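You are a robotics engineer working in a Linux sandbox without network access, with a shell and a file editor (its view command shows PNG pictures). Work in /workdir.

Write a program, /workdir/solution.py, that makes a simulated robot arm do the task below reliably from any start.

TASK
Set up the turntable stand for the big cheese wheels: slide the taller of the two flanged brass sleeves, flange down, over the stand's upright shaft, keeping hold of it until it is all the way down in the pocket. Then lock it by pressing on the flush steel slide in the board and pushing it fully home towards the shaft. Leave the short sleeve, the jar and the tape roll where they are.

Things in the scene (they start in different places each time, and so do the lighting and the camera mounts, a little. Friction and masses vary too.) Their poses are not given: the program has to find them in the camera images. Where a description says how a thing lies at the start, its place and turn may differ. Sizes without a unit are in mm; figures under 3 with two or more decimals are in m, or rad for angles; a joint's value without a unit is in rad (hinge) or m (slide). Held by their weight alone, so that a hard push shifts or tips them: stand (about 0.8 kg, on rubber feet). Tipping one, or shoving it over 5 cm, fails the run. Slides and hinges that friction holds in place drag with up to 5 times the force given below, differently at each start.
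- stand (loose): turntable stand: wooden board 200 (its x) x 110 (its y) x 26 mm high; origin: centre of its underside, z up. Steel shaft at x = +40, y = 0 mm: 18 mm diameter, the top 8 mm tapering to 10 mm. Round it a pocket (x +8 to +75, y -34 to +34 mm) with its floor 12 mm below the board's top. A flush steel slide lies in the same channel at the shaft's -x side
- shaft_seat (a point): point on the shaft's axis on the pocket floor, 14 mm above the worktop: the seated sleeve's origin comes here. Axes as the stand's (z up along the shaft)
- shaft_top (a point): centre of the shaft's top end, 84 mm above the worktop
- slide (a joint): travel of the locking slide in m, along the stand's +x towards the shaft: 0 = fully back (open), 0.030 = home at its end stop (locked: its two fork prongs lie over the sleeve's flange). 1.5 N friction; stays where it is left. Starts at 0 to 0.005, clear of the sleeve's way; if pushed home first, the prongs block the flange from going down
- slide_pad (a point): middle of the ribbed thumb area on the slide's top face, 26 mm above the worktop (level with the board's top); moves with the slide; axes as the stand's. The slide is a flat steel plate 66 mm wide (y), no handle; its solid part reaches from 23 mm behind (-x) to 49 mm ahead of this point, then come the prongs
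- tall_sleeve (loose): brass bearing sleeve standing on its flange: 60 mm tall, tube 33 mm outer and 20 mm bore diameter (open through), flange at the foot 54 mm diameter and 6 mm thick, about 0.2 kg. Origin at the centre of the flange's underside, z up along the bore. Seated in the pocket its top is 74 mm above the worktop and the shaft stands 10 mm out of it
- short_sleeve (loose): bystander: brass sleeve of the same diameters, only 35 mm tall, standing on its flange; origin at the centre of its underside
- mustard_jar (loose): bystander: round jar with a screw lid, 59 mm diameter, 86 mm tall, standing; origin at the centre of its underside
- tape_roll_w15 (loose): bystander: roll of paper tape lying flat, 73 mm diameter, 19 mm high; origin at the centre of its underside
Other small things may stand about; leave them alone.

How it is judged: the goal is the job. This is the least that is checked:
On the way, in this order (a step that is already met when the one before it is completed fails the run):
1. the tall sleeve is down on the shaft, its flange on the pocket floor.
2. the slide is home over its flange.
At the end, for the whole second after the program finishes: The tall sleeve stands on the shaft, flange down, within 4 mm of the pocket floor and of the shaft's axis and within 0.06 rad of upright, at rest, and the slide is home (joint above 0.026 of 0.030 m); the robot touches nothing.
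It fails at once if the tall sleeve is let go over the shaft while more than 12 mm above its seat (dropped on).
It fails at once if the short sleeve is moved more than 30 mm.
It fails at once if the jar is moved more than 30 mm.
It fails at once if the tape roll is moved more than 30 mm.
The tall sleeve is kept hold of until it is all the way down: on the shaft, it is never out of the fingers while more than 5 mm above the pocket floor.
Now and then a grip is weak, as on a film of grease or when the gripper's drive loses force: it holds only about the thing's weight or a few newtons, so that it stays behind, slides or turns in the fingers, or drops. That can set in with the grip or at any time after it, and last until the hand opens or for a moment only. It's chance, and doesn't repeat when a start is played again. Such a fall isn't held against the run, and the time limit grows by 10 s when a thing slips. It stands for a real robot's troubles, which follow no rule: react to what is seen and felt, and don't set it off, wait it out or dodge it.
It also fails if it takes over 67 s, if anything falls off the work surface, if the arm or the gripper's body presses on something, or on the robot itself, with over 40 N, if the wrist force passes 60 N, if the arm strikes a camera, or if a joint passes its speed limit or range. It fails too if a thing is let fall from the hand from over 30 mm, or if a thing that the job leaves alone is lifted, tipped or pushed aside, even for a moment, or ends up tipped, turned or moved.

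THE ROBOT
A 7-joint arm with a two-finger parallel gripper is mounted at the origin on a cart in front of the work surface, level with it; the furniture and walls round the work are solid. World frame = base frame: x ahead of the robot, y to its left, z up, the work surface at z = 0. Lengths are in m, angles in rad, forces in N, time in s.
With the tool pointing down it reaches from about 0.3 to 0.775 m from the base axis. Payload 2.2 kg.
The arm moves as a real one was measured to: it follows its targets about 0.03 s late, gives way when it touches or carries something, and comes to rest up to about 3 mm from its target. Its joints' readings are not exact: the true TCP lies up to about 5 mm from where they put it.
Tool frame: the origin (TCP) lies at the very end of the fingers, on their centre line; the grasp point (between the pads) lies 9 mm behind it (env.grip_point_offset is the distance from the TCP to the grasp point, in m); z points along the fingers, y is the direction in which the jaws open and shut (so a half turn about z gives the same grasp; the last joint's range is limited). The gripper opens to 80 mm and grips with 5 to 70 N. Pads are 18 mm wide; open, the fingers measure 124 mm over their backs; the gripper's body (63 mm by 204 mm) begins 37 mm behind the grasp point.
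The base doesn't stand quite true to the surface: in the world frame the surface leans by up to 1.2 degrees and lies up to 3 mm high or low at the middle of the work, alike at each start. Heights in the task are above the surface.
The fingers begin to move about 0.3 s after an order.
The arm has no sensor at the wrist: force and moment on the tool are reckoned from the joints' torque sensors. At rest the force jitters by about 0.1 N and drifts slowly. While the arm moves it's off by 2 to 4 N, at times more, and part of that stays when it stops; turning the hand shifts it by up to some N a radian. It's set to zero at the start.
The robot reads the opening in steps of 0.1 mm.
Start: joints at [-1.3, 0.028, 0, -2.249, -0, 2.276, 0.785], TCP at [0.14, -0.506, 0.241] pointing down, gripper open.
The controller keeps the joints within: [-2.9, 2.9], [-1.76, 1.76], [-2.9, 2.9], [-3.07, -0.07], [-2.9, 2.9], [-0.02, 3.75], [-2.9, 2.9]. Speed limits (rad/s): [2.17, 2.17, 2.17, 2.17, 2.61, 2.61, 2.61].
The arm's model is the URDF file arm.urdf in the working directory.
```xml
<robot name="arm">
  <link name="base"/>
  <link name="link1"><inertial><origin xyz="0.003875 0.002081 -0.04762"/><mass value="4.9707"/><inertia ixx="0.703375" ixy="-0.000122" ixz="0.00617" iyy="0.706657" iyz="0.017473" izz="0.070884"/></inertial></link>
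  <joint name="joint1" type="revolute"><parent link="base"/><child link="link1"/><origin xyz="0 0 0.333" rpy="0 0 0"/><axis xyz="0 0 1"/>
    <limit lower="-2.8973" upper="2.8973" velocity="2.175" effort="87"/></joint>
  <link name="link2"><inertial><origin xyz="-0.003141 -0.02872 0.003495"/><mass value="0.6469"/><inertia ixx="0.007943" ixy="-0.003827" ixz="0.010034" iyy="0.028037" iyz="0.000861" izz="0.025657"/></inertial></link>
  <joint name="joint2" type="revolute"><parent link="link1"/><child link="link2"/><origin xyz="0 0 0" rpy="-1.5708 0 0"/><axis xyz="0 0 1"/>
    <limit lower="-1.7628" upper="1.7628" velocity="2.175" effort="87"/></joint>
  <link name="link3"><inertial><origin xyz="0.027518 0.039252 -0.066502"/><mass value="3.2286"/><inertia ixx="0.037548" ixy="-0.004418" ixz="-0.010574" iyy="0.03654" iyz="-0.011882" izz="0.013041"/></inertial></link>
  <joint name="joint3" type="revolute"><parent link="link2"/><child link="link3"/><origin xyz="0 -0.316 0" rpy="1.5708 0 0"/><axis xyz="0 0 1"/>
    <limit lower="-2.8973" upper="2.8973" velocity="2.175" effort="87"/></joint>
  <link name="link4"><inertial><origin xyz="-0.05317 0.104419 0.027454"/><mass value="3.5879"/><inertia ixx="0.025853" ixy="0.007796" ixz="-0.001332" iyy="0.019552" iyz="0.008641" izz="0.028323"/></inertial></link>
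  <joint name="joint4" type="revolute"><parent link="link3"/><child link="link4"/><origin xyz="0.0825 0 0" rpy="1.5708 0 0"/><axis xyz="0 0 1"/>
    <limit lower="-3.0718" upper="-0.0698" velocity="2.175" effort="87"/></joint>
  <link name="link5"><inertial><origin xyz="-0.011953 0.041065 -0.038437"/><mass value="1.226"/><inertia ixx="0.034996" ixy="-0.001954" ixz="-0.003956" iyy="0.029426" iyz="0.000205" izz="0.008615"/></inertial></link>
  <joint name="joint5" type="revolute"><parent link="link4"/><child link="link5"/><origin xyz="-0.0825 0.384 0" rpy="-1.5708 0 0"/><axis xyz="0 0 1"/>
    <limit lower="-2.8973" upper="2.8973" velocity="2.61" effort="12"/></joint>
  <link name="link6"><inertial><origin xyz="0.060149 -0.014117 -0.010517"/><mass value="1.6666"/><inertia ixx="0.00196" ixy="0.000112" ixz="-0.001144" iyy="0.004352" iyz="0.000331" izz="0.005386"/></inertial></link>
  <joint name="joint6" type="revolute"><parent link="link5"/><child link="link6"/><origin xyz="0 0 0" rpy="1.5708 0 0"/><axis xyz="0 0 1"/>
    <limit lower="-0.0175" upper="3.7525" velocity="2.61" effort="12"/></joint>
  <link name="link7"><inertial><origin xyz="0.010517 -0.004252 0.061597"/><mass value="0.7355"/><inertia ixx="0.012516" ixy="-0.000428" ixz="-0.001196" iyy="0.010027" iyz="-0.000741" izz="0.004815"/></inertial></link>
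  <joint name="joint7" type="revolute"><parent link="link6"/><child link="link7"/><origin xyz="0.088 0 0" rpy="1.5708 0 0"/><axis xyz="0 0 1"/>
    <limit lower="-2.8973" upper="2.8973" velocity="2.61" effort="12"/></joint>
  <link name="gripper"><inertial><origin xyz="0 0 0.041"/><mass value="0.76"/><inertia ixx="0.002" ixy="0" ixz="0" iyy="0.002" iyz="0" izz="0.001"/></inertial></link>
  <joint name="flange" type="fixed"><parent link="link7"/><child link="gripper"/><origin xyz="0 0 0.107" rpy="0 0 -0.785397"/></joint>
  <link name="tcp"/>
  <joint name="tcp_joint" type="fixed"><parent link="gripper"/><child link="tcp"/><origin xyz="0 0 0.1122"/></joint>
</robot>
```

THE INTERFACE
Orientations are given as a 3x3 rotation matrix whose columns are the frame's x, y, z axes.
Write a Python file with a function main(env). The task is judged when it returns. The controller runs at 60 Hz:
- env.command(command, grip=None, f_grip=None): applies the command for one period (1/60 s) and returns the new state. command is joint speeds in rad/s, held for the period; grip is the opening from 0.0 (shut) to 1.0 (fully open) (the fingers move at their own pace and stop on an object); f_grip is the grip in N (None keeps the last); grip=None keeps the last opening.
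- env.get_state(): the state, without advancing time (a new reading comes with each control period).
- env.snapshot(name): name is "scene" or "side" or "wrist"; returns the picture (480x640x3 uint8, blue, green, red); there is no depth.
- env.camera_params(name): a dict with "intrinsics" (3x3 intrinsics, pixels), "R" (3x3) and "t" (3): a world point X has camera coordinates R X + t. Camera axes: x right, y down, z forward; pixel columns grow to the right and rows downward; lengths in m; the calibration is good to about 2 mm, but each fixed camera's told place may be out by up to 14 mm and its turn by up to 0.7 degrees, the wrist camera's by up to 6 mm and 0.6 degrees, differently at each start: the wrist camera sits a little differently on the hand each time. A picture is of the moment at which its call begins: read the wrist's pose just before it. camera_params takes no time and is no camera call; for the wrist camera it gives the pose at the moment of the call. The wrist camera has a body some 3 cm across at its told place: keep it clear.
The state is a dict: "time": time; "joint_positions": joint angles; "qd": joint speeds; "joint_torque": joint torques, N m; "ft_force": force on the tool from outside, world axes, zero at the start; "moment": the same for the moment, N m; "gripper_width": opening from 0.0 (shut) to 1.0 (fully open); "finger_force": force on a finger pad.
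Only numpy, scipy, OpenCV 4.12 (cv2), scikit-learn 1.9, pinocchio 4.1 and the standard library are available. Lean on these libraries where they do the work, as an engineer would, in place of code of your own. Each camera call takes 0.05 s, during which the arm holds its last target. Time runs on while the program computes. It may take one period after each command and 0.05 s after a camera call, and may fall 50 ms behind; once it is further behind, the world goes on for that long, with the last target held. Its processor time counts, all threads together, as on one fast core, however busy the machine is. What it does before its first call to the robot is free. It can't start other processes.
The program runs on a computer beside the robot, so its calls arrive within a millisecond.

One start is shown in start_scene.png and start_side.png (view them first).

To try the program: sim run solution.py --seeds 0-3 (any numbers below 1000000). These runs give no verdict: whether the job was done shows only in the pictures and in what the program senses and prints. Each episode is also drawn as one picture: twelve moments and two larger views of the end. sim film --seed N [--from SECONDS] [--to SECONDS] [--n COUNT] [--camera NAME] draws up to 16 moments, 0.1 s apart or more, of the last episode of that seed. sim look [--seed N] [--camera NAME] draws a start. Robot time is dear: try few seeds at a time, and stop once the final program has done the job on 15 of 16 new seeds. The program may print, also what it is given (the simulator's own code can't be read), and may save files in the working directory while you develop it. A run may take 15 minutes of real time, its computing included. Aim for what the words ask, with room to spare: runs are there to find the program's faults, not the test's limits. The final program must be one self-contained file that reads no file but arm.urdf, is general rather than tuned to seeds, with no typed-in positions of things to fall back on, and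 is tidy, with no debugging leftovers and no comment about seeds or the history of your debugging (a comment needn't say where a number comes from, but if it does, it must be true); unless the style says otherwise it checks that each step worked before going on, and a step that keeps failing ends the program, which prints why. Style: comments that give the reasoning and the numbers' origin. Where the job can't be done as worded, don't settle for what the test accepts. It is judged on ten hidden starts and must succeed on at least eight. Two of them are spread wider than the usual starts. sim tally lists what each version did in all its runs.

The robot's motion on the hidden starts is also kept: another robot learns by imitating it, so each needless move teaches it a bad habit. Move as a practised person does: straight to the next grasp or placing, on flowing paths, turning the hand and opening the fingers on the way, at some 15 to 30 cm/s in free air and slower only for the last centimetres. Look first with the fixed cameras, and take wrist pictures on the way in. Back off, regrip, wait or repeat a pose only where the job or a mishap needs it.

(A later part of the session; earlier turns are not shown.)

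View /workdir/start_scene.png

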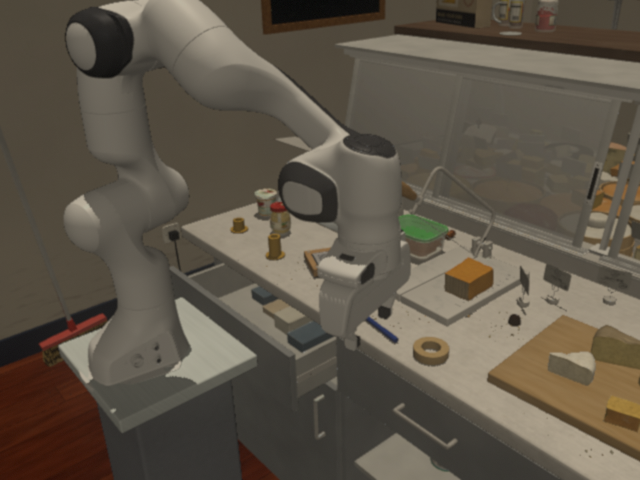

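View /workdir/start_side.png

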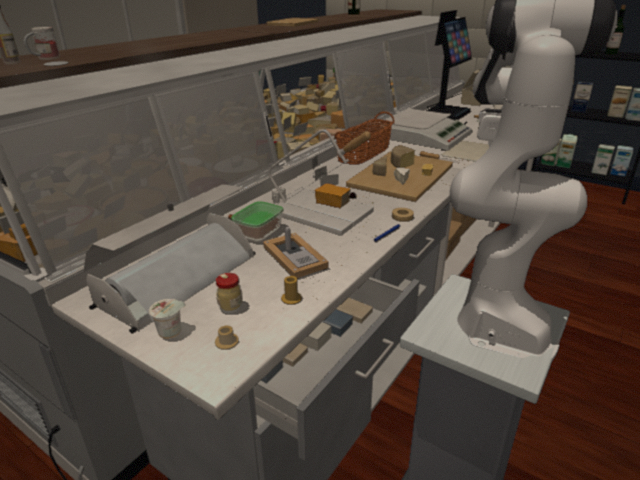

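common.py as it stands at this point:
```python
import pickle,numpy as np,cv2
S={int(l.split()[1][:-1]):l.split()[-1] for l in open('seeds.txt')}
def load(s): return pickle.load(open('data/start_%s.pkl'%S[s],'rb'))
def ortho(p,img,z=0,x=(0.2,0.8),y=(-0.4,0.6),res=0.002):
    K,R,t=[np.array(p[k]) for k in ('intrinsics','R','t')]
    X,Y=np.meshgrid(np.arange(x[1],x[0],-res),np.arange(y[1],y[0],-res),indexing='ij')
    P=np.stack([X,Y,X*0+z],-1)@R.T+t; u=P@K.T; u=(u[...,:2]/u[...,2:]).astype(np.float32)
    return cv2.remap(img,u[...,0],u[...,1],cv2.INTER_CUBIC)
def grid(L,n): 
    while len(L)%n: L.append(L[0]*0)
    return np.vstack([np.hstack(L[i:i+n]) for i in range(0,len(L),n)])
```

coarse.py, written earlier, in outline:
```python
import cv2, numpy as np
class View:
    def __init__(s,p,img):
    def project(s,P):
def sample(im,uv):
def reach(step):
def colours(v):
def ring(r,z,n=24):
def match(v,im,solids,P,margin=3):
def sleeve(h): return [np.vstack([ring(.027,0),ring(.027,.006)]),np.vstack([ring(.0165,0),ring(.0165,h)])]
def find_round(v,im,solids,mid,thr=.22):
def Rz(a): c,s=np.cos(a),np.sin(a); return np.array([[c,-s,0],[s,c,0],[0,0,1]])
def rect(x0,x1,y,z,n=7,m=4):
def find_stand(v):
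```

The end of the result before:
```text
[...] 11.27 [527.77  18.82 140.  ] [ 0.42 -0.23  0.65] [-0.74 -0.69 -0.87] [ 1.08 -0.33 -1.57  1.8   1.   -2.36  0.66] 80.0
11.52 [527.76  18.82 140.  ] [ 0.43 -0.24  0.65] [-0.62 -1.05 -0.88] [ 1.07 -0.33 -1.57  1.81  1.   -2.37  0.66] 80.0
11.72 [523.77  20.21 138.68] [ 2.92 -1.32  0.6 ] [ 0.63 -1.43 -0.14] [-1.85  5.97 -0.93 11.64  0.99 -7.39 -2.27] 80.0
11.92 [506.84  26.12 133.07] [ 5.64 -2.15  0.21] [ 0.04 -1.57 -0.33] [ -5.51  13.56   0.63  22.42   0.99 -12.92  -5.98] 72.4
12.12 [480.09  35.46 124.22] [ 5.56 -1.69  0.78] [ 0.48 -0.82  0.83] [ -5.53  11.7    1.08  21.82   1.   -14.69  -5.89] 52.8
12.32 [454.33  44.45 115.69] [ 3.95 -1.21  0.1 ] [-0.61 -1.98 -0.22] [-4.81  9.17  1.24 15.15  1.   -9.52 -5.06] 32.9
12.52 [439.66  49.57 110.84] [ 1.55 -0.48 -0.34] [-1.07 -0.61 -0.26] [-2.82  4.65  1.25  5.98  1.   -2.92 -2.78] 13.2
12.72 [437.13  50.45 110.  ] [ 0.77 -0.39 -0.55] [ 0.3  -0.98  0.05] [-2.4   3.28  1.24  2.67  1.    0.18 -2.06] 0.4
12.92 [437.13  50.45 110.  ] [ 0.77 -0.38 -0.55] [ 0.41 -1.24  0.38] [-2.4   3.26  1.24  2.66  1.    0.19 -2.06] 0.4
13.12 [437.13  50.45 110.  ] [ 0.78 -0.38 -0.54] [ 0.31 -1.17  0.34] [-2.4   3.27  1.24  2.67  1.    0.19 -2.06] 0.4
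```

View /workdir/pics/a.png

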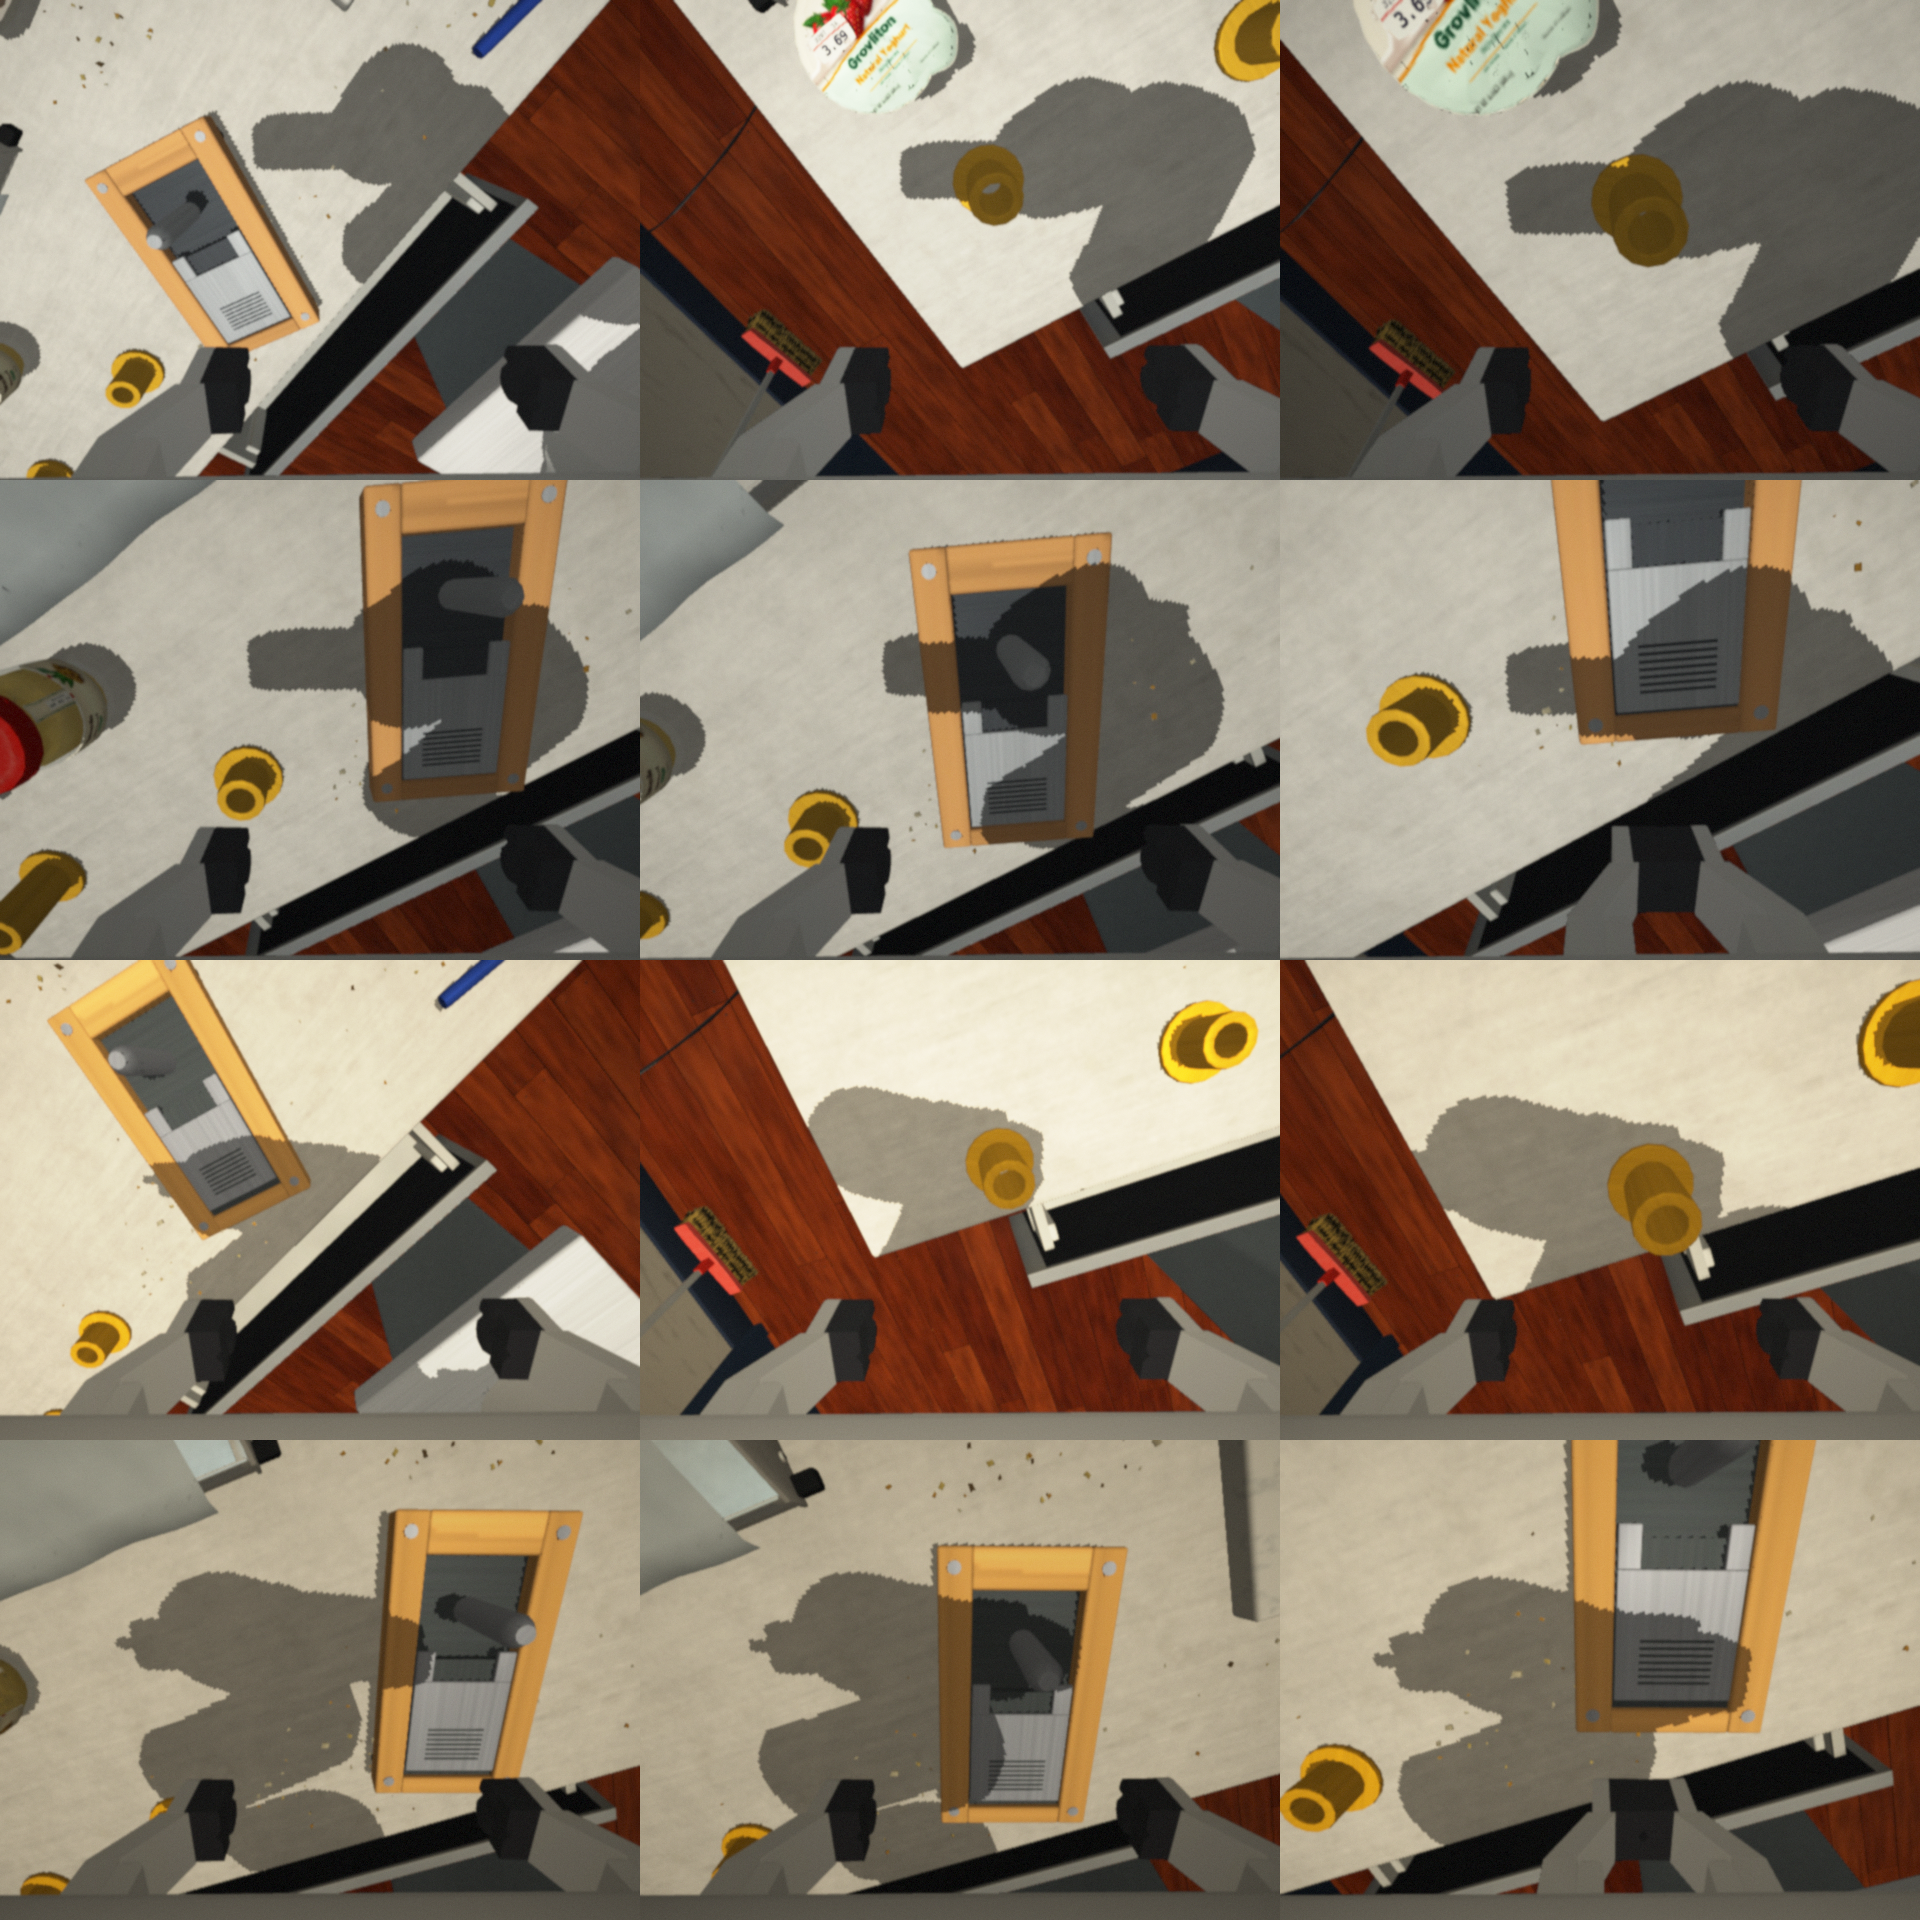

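```bash
cd /workdir; python -c "
from common import *
L=[]
for s in (0,5,10,20):
  pics,log,_=pickle.load(open('data/p_%s.pkl'%S[s],'rb'))
  for i in (1,4,5):
    im=pics[i][4]; px=im[:330:8,::8].reshape(-1,3).astype(np.float32)+1
    sa=1-px.min(1)/px.max(1); w=np.median(px[(sa<np.median(sa))],0); print(s,i,w)
    b,g,r=cv2.split(cv2.GaussianBlur(im,(3,3),0.6).astype(np.float32)/w)
    sat=np.clip(1-b/np.maximum(r,.05),0,1); hue=(g-b)/np.maximum(r-b,.02)
    L+=[cv2.resize(x,None,fx=.5,fy=.5) for x in (im,cv2.applyColorMap(np.uint8(sat*255),cv2.COLORMAP_JET),cv2.applyColorMap(np.uint8(np.clip(hue*(sat>.2),0,1)*255),cv2.COLORMAP_JET))]
cv2.imwrite('pics/a.png',grid(L,6))
pics,log,_=pickle.load(open('data/p_%s.pkl'%S[5],'rb'))
cv2.imwrite('pics/b.png',cv2.resize(pics[5][4],None,fx=2.5,fy=2.5,interpolation=cv2.INTER_CUBIC))
"
```

View /workdir/pics/a.png

View /workdir/pics/b.png

```text
0 1 [142. 148. 144.]
0 4 [167. 180. 185.]
0 5 [156. 169. 172.]
5 1 [223. 239. 230.]
5 4 [211. 232. 221.]
5 5 [193. 218. 201.]
10 1 [174. 201. 213.]
10 4 [188. 215. 227.]
10 5 [135. 147. 150.]
20 1 [168. 184. 190.]
20 4 [158. 176. 183.]
20 5 [131. 142. 144.]
```

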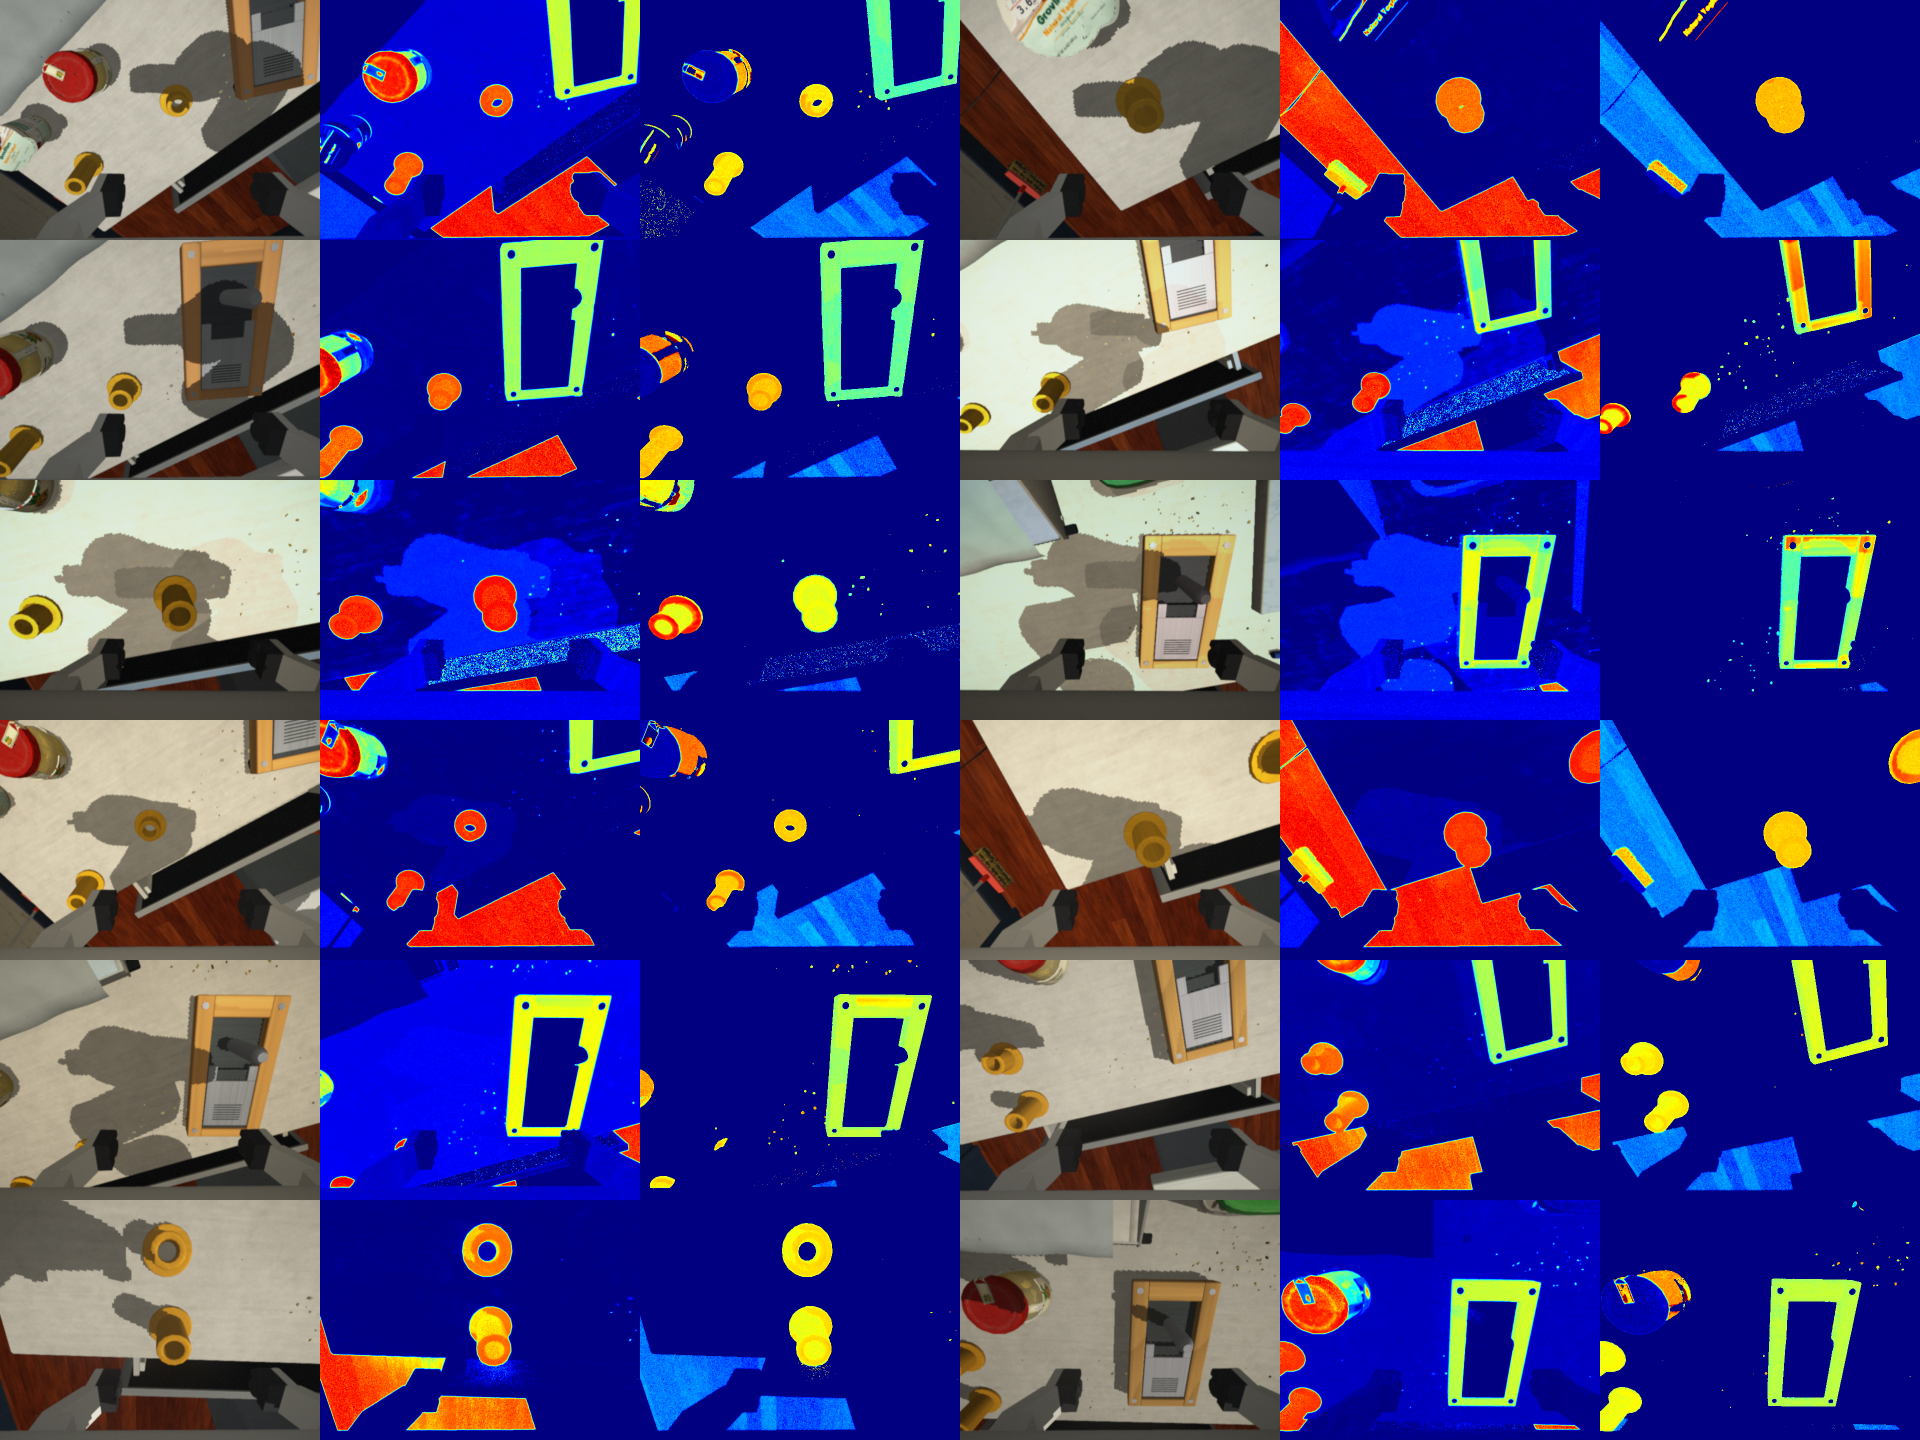

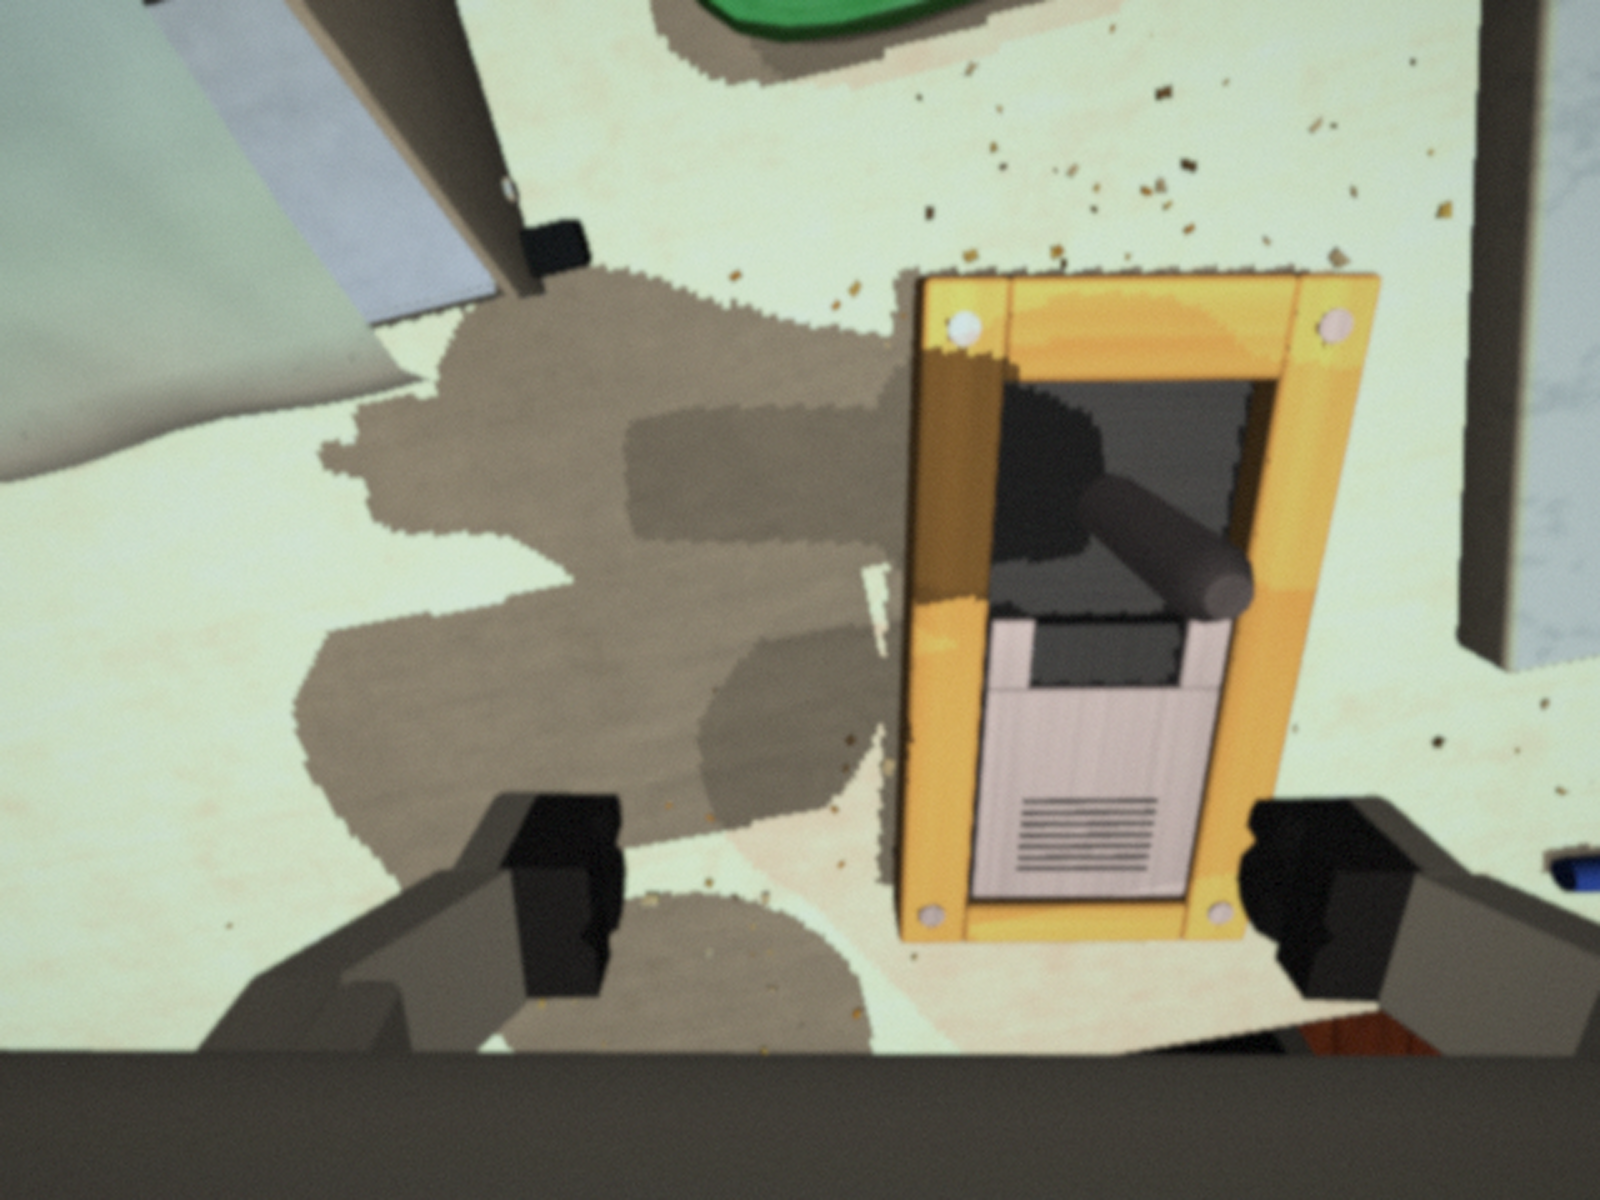

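```bash
cd /workdir; cat > fitlib.py <<'E'
from coarse import *
import pinocchio as pin
from scipy.optimize import least_squares
def colours2(v):
    px=v.img[:330:8,::8].reshape(-1,3).astype(np.float32)+1
    sa=1-px.min(1)/px.max(1); w=np.median(px[(sa<np.median(sa))],0)
    b,g,r=cv2.split(cv2.GaussianBlur(v.img,(3,3),0.6).astype(np.float32)/w)
    sat=np.clip((r-b)/np.maximum(r,.15),0,1); hue=(g-b)/np.maximum(r-b,.02)
    v.warm=sat*np.clip((hue-.32)/.08,0,1)*(hue<1.2); v.lin=(r+g)/2-b; v.grey=(b+g+r)/3
def app(T,P): return P@T.rotation.T+T.translation
def seg(a,b,n):
    u=((np.arange(n)+.5)/n)[:,None]; a=np.array(a,float);b=np.array(b,float)
    return np.stack([a+u*(b-a),np.tile(b-a,(n,1))],1)
def silhouette(v,T,solids,pitch=6):
    uv=[v.project(app(T,s)).astype(np.float32) for s in solids]
    hulls=[cv2.convexHull(u,returnPoints=False)[:,0] for u in uv]; out=[]
    for k,(s,u,h) in enumerate(zip(solids,uv,hulls)):
        E=np.vstack([seg(s[i],s[j],max(1,int(np.linalg.norm(u[i]-u[j])/pitch))) for i,j in zip(h,np.roll(h,-1))])
        for m in range(len(solids)):
            if m!=k: E=E[[cv2.pointPolygonTest(uv[m][hulls[m]],tuple(p),True)<-2 for p in v.project(app(T,E[:,0]))]]
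        out.append(E)
    return np.vstack(out)
def sleeve2(h=.06): return [np.vstack([ring(.027,0,48),ring(.027,.006,48)]),np.vstack([ring(.0165,.006,48),ring(.0165,h,48)])]
def stand_edges(v,T,zb=0.002):
    box=np.array([(x,y,z) for x in(-.1,.1) for y in(-.055,.055) for z in(zb,.026)])
    e=T.actInv(v.eye); zl=.014 if e[1]<.034 else .026; zr=.014 if e[1]>-.034 else .026; zf=.014 if e[0]<.075 else .026
    E=[silhouette(v,T,[box],8),seg([.02,.034,zl],[.068,.034,zl],8)[:],seg([.068,-.034,zr],[.02,-.034,zr],8),seg([.075,.025,zf],[.075,-.025,zf],10),
       seg([-.075,.034,.026],[0,.034,.026],10),seg([0,-.034,.026],[-.075,-.034,.026],10)]
    E=[E[0]]+[x*[[1],[-1]]*1 for x in E[1:]]
    E=[E[0]]+[x*[[1],[-1]] for x in E[1:]]
    return np.vstack(E)
def edges(v,T,E,W,feat,lin,thr=.04):
    p=v.project(app(T,E[:,0])); d=v.project(app(T,E[:,0]+1e-2*E[:,1]))-p; d/=np.linalg.norm(d,axis=1,keepdims=True)
    n=np.stack([d[:,1],-d[:,0]],1); s=np.arange(-W-3,W+3.1,.5)
    uv=(p[:,None]+n[:,None]*s[:,None]).astype(np.float32)
    prof=lambda im:-np.gradient(cv2.remap(im,uv,None,cv2.INTER_LINEAR,borderMode=cv2.BORDER_REPLICATE),.5,axis=1)
    g=prof(feat)[:,6:-6]; i=(g*(1-.3*abs(s[6:-6])/W)).argmax(1); r=np.arange(len(p))
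    ins=(p>3).all(1)&(p<[636,415]).all(1)
    ok=(g[r,i]>thr)&ins
    j=i[:,None]+6+np.arange(-4,5); w=prof(lin)[r[:,None],j]**2+1e-12
    off=(w*s[j]).sum(1)/w.sum(1)
    return ok,p+n*off[:,None],n,ins
def fit(v,model,T0,sig,wins=(14,6,3,2),feat=None,lin=None,thr=.04):
    feat=v.warm if feat is None else feat; lin=v.lin if lin is None else lin
    sig=np.array(sig); pose=lambda x:pin.SE3(T0.rotation@pin.exp3(x[3:]*sig[3:]),T0.translation+T0.rotation@(x[:3]*sig[:3]))
    x=np.zeros(6)
    for W in wins:
        E=model(v,pose(x)); ok,e,n,ins=edges(v,pose(x),E,W,feat,lin,thr); P,e,n=E[ok,0],e[ok],n[ok]
        res=lambda x:((v.project(app(pose(x),P))-e)*n).sum(1)
        c=W/4
        def f(x):
            r=res(x); return np.r_[np.sign(r)*c*np.sqrt(np.log1p((r/c)**2)),x]
        x=least_squares(f,x,method='lm',xtol=1e-3,ftol=1e-3).x
    r=res(x); return pose(x),(abs(r)<1).sum()/max(ins.sum(),1),r,e,P,n
E
cat > t2.py <<'E'
from common import *; from fitlib import *; import time
np.set_printoptions(precision=2,suppress=True); L=[]
for s in (0,5,10,20):
  pics,log,(P,Sp,a)=pickle.load(open('data/p_%s.pkl'%S[s],'rb'))
  T=None
  for i in (6,5,7,0,1):
    t=time.time(); v=View(*pics[i][3:]); colours2(v)
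    if T is None: T0=pin.SE3(Rz(a),Sp); T0=fit(v,stand_edges,T0,[.03,.03,.005,.01,.01,.1],(40,30,20))[0]
    T,sup,r,e,PP,n=fit(v,stand_edges,T0,[.03,.03,.01,.03,.03,.1])
    print(s,pics[i][0],T.act(np.array([.04,0,.084]))*1e3,np.degrees(T.rotation[:2,2]),'%.3f'%np.arctan2(T.rotation[1,0],T.rotation[0,0]),'sup %.2f mad %.2f n %d t %.3f'%(sup,np.median(abs(r)),len(r),time.time()-t))
    if i in(5,6):
      im=cv2.resize(v.img,None,fx=2,fy=2)
      for q,rr,nn in zip(e,r,n): cv2.line(im,tuple(np.int32(q*2+.5)),tuple(np.int32(q*2+.5-nn*rr*20)),(255,0,0),1)
      for q in v.project(app(T,np.vstack([ring(.005,.084,12),ring(.009,.076,12)])+[.04,0,0])): cv2.circle(im,tuple(np.int32(q*2+1)),1,(0,0,255))
      L.append(im[:800,450:1280])
  for i in (3,4,2):
    v=View(*pics[i][3:]); colours2(v); m=lambda v,T:silhouette(v,T,sleeve2())
    if i==3: T0=fit(v,m,pin.SE3(np.eye(3),P),[.03,.03,.002,.001,.001,.001],(40,30,20))[0]
    t=time.time();T,sup,r,e,PP,n=fit(v,m,T0,[.03,.03,.01,.01,.01,.001])
    print(s,pics[i][0],T.translation*1e3,np.degrees(T.rotation[:2,2]),'sup %.2f mad %.2f n %d t %.3f'%(sup,np.median(abs(r)),len(r),time.time()-t))
cv2.imwrite('pics/a.png',grid(L[:4],2))
E
python t2.py
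```

View /workdir/pics/a.png

```text
0 st14 [514.59  42.76  80.76] [-0.76 -0.84] -0.478 sup 0.71 mad 0.13 n 118 t 0.123
0 st_off [514.09  40.94  79.1 ] [-0.71 -1.47] -0.482 sup 0.67 mad 0.10 n 100 t 0.053
0 pad11 [514.72  42.12  80.42] [-0.69 -0.53] -0.478 sup 0.83 mad 0.10 n 100 t 0.052
0 fly [517.37  48.82  81.38] [-0.28  1.01] -0.478 sup 0.59 mad 0.09 n 80 t 0.051
0 fly [512.05  40.79  76.02] [-1.27 -0.66] -0.479 sup 0.72 mad 0.10 n 54 t 0.050
0 sl17 [484.82 432.84  -6.8 ] [-0.44 -0.55] sup 1.00 mad 0.18 n 56 t 0.052
0 sl11 [484.67 432.01  -4.74] [-0.28 -0.67] sup 0.97 mad 0.23 n 60 t 0.051
0 fly [483.63 436.49  -8.74] [-0.5  -0.22] sup 0.97 mad 0.18 n 65 t 0.055
5 st14 [572.49 -56.53  76.66] [-0.7  -0.32] -0.215 sup 0.70 mad 0.09 n 106 t 0.089
5 st_off [574.42 -59.86  74.2 ] [ 0.76 -0.73] -0.217 sup 0.56 mad 0.27 n 99 t 0.064
5 pad11 [572.54 -56.91  77.22] [-0.94  0.16] -0.214 sup 0.75 mad 0.11 n 106 t 0.059
5 fly [573.7  -54.63  76.04] [-0.99  1.6 ] -0.222 sup 0.62 mad 0.19 n 95 t 0.062
5 fly [570.27 -61.77  70.64] [-0.64  0.07] -0.215 sup 0.73 mad 0.09 n 65 t 0.062
5 sl17 [431.3  225.26 -13.83] [-0.25  0.03] sup 1.00 mad 0.13 n 60 t 0.048
5 sl11 [431.34 225.12 -11.11] [-0.07  0.02] sup 0.94 mad 0.25 n 65 t 0.057
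5 fly [430.72 228.05 -14.72] [-0.18 -0.12] sup 0.97 mad 0.22 n 64 t 0.055
10 st14 [532.2  -11.2   76.91] [-0.8  -0.87] -0.346 sup 0.70 mad 0.09 n 108 t 0.097
10 st_off [531.35 -13.19  75.83] [-1.18 -1.51] -0.345 sup 0.65 mad 0.10 n 104 t 0.048
10 pad11 [531.78 -11.04  76.75] [-0.87 -0.21] -0.344 sup 0.77 mad 0.05 n 104 t 0.053
10 fly [536.16  -6.    76.68] [-0.89  1.75] -0.349 sup 0.66 mad 0.21 n 91 t 0.050
10 fly [533.14  -9.53  82.18] [-1.8   1.41] -0.339 sup 0.87 mad 0.10 n 33 t 0.047
10 sl17 [391.19 416.74 -12.43] [-0.24 -0.21] sup 0.98 mad 0.15 n 59 t 0.049
10 sl11 [391.17 416.16 -10.63] [-0.12 -0.16] sup 0.91 mad 0.22 n 65 t 0.059
10 fly [390.76 419.75 -13.41] [-0.5  -0.28] sup 0.95 mad 0.19 n 65 t 0.054
20 st14 [558.13  32.89  82.02] [-0.47 -0.03] 0.028 sup 0.64 mad 0.08 n 85 t 0.092
20 st_off [558.62  30.53  80.11] [ 0.32 -0.7 ] 0.024 sup 0.68 mad 0.23 n 101 t 0.056
20 pad11 [559.78  29.5   82.34] [-0.55 -2.41] 0.029 sup 0.65 mad 0.08 n 110 t 0.061
20 fly [558.69  37.64  81.8 ] [-1.02  1.16] 0.024 sup 0.64 mad 0.09 n 86 t 0.058
20 fly [558.1   30.51  78.23] [-0.41 -0.27] 0.027 sup 0.76 mad 0.06 n 71 t 0.046
20 sl17 [395.14 330.28  -8.03] [ 0.03 -0.23] sup 1.00 mad 0.20 n 60 t 0.053
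20 sl11 [395.69 329.95  -5.39] [-0.1  -0.28] sup 0.91 mad 0.42 n 68 t 0.057
20 fly [394.   333.22  -9.24] [-0.1  -0.17] sup 0.95 mad 0.25 n 65 t 0.060
```

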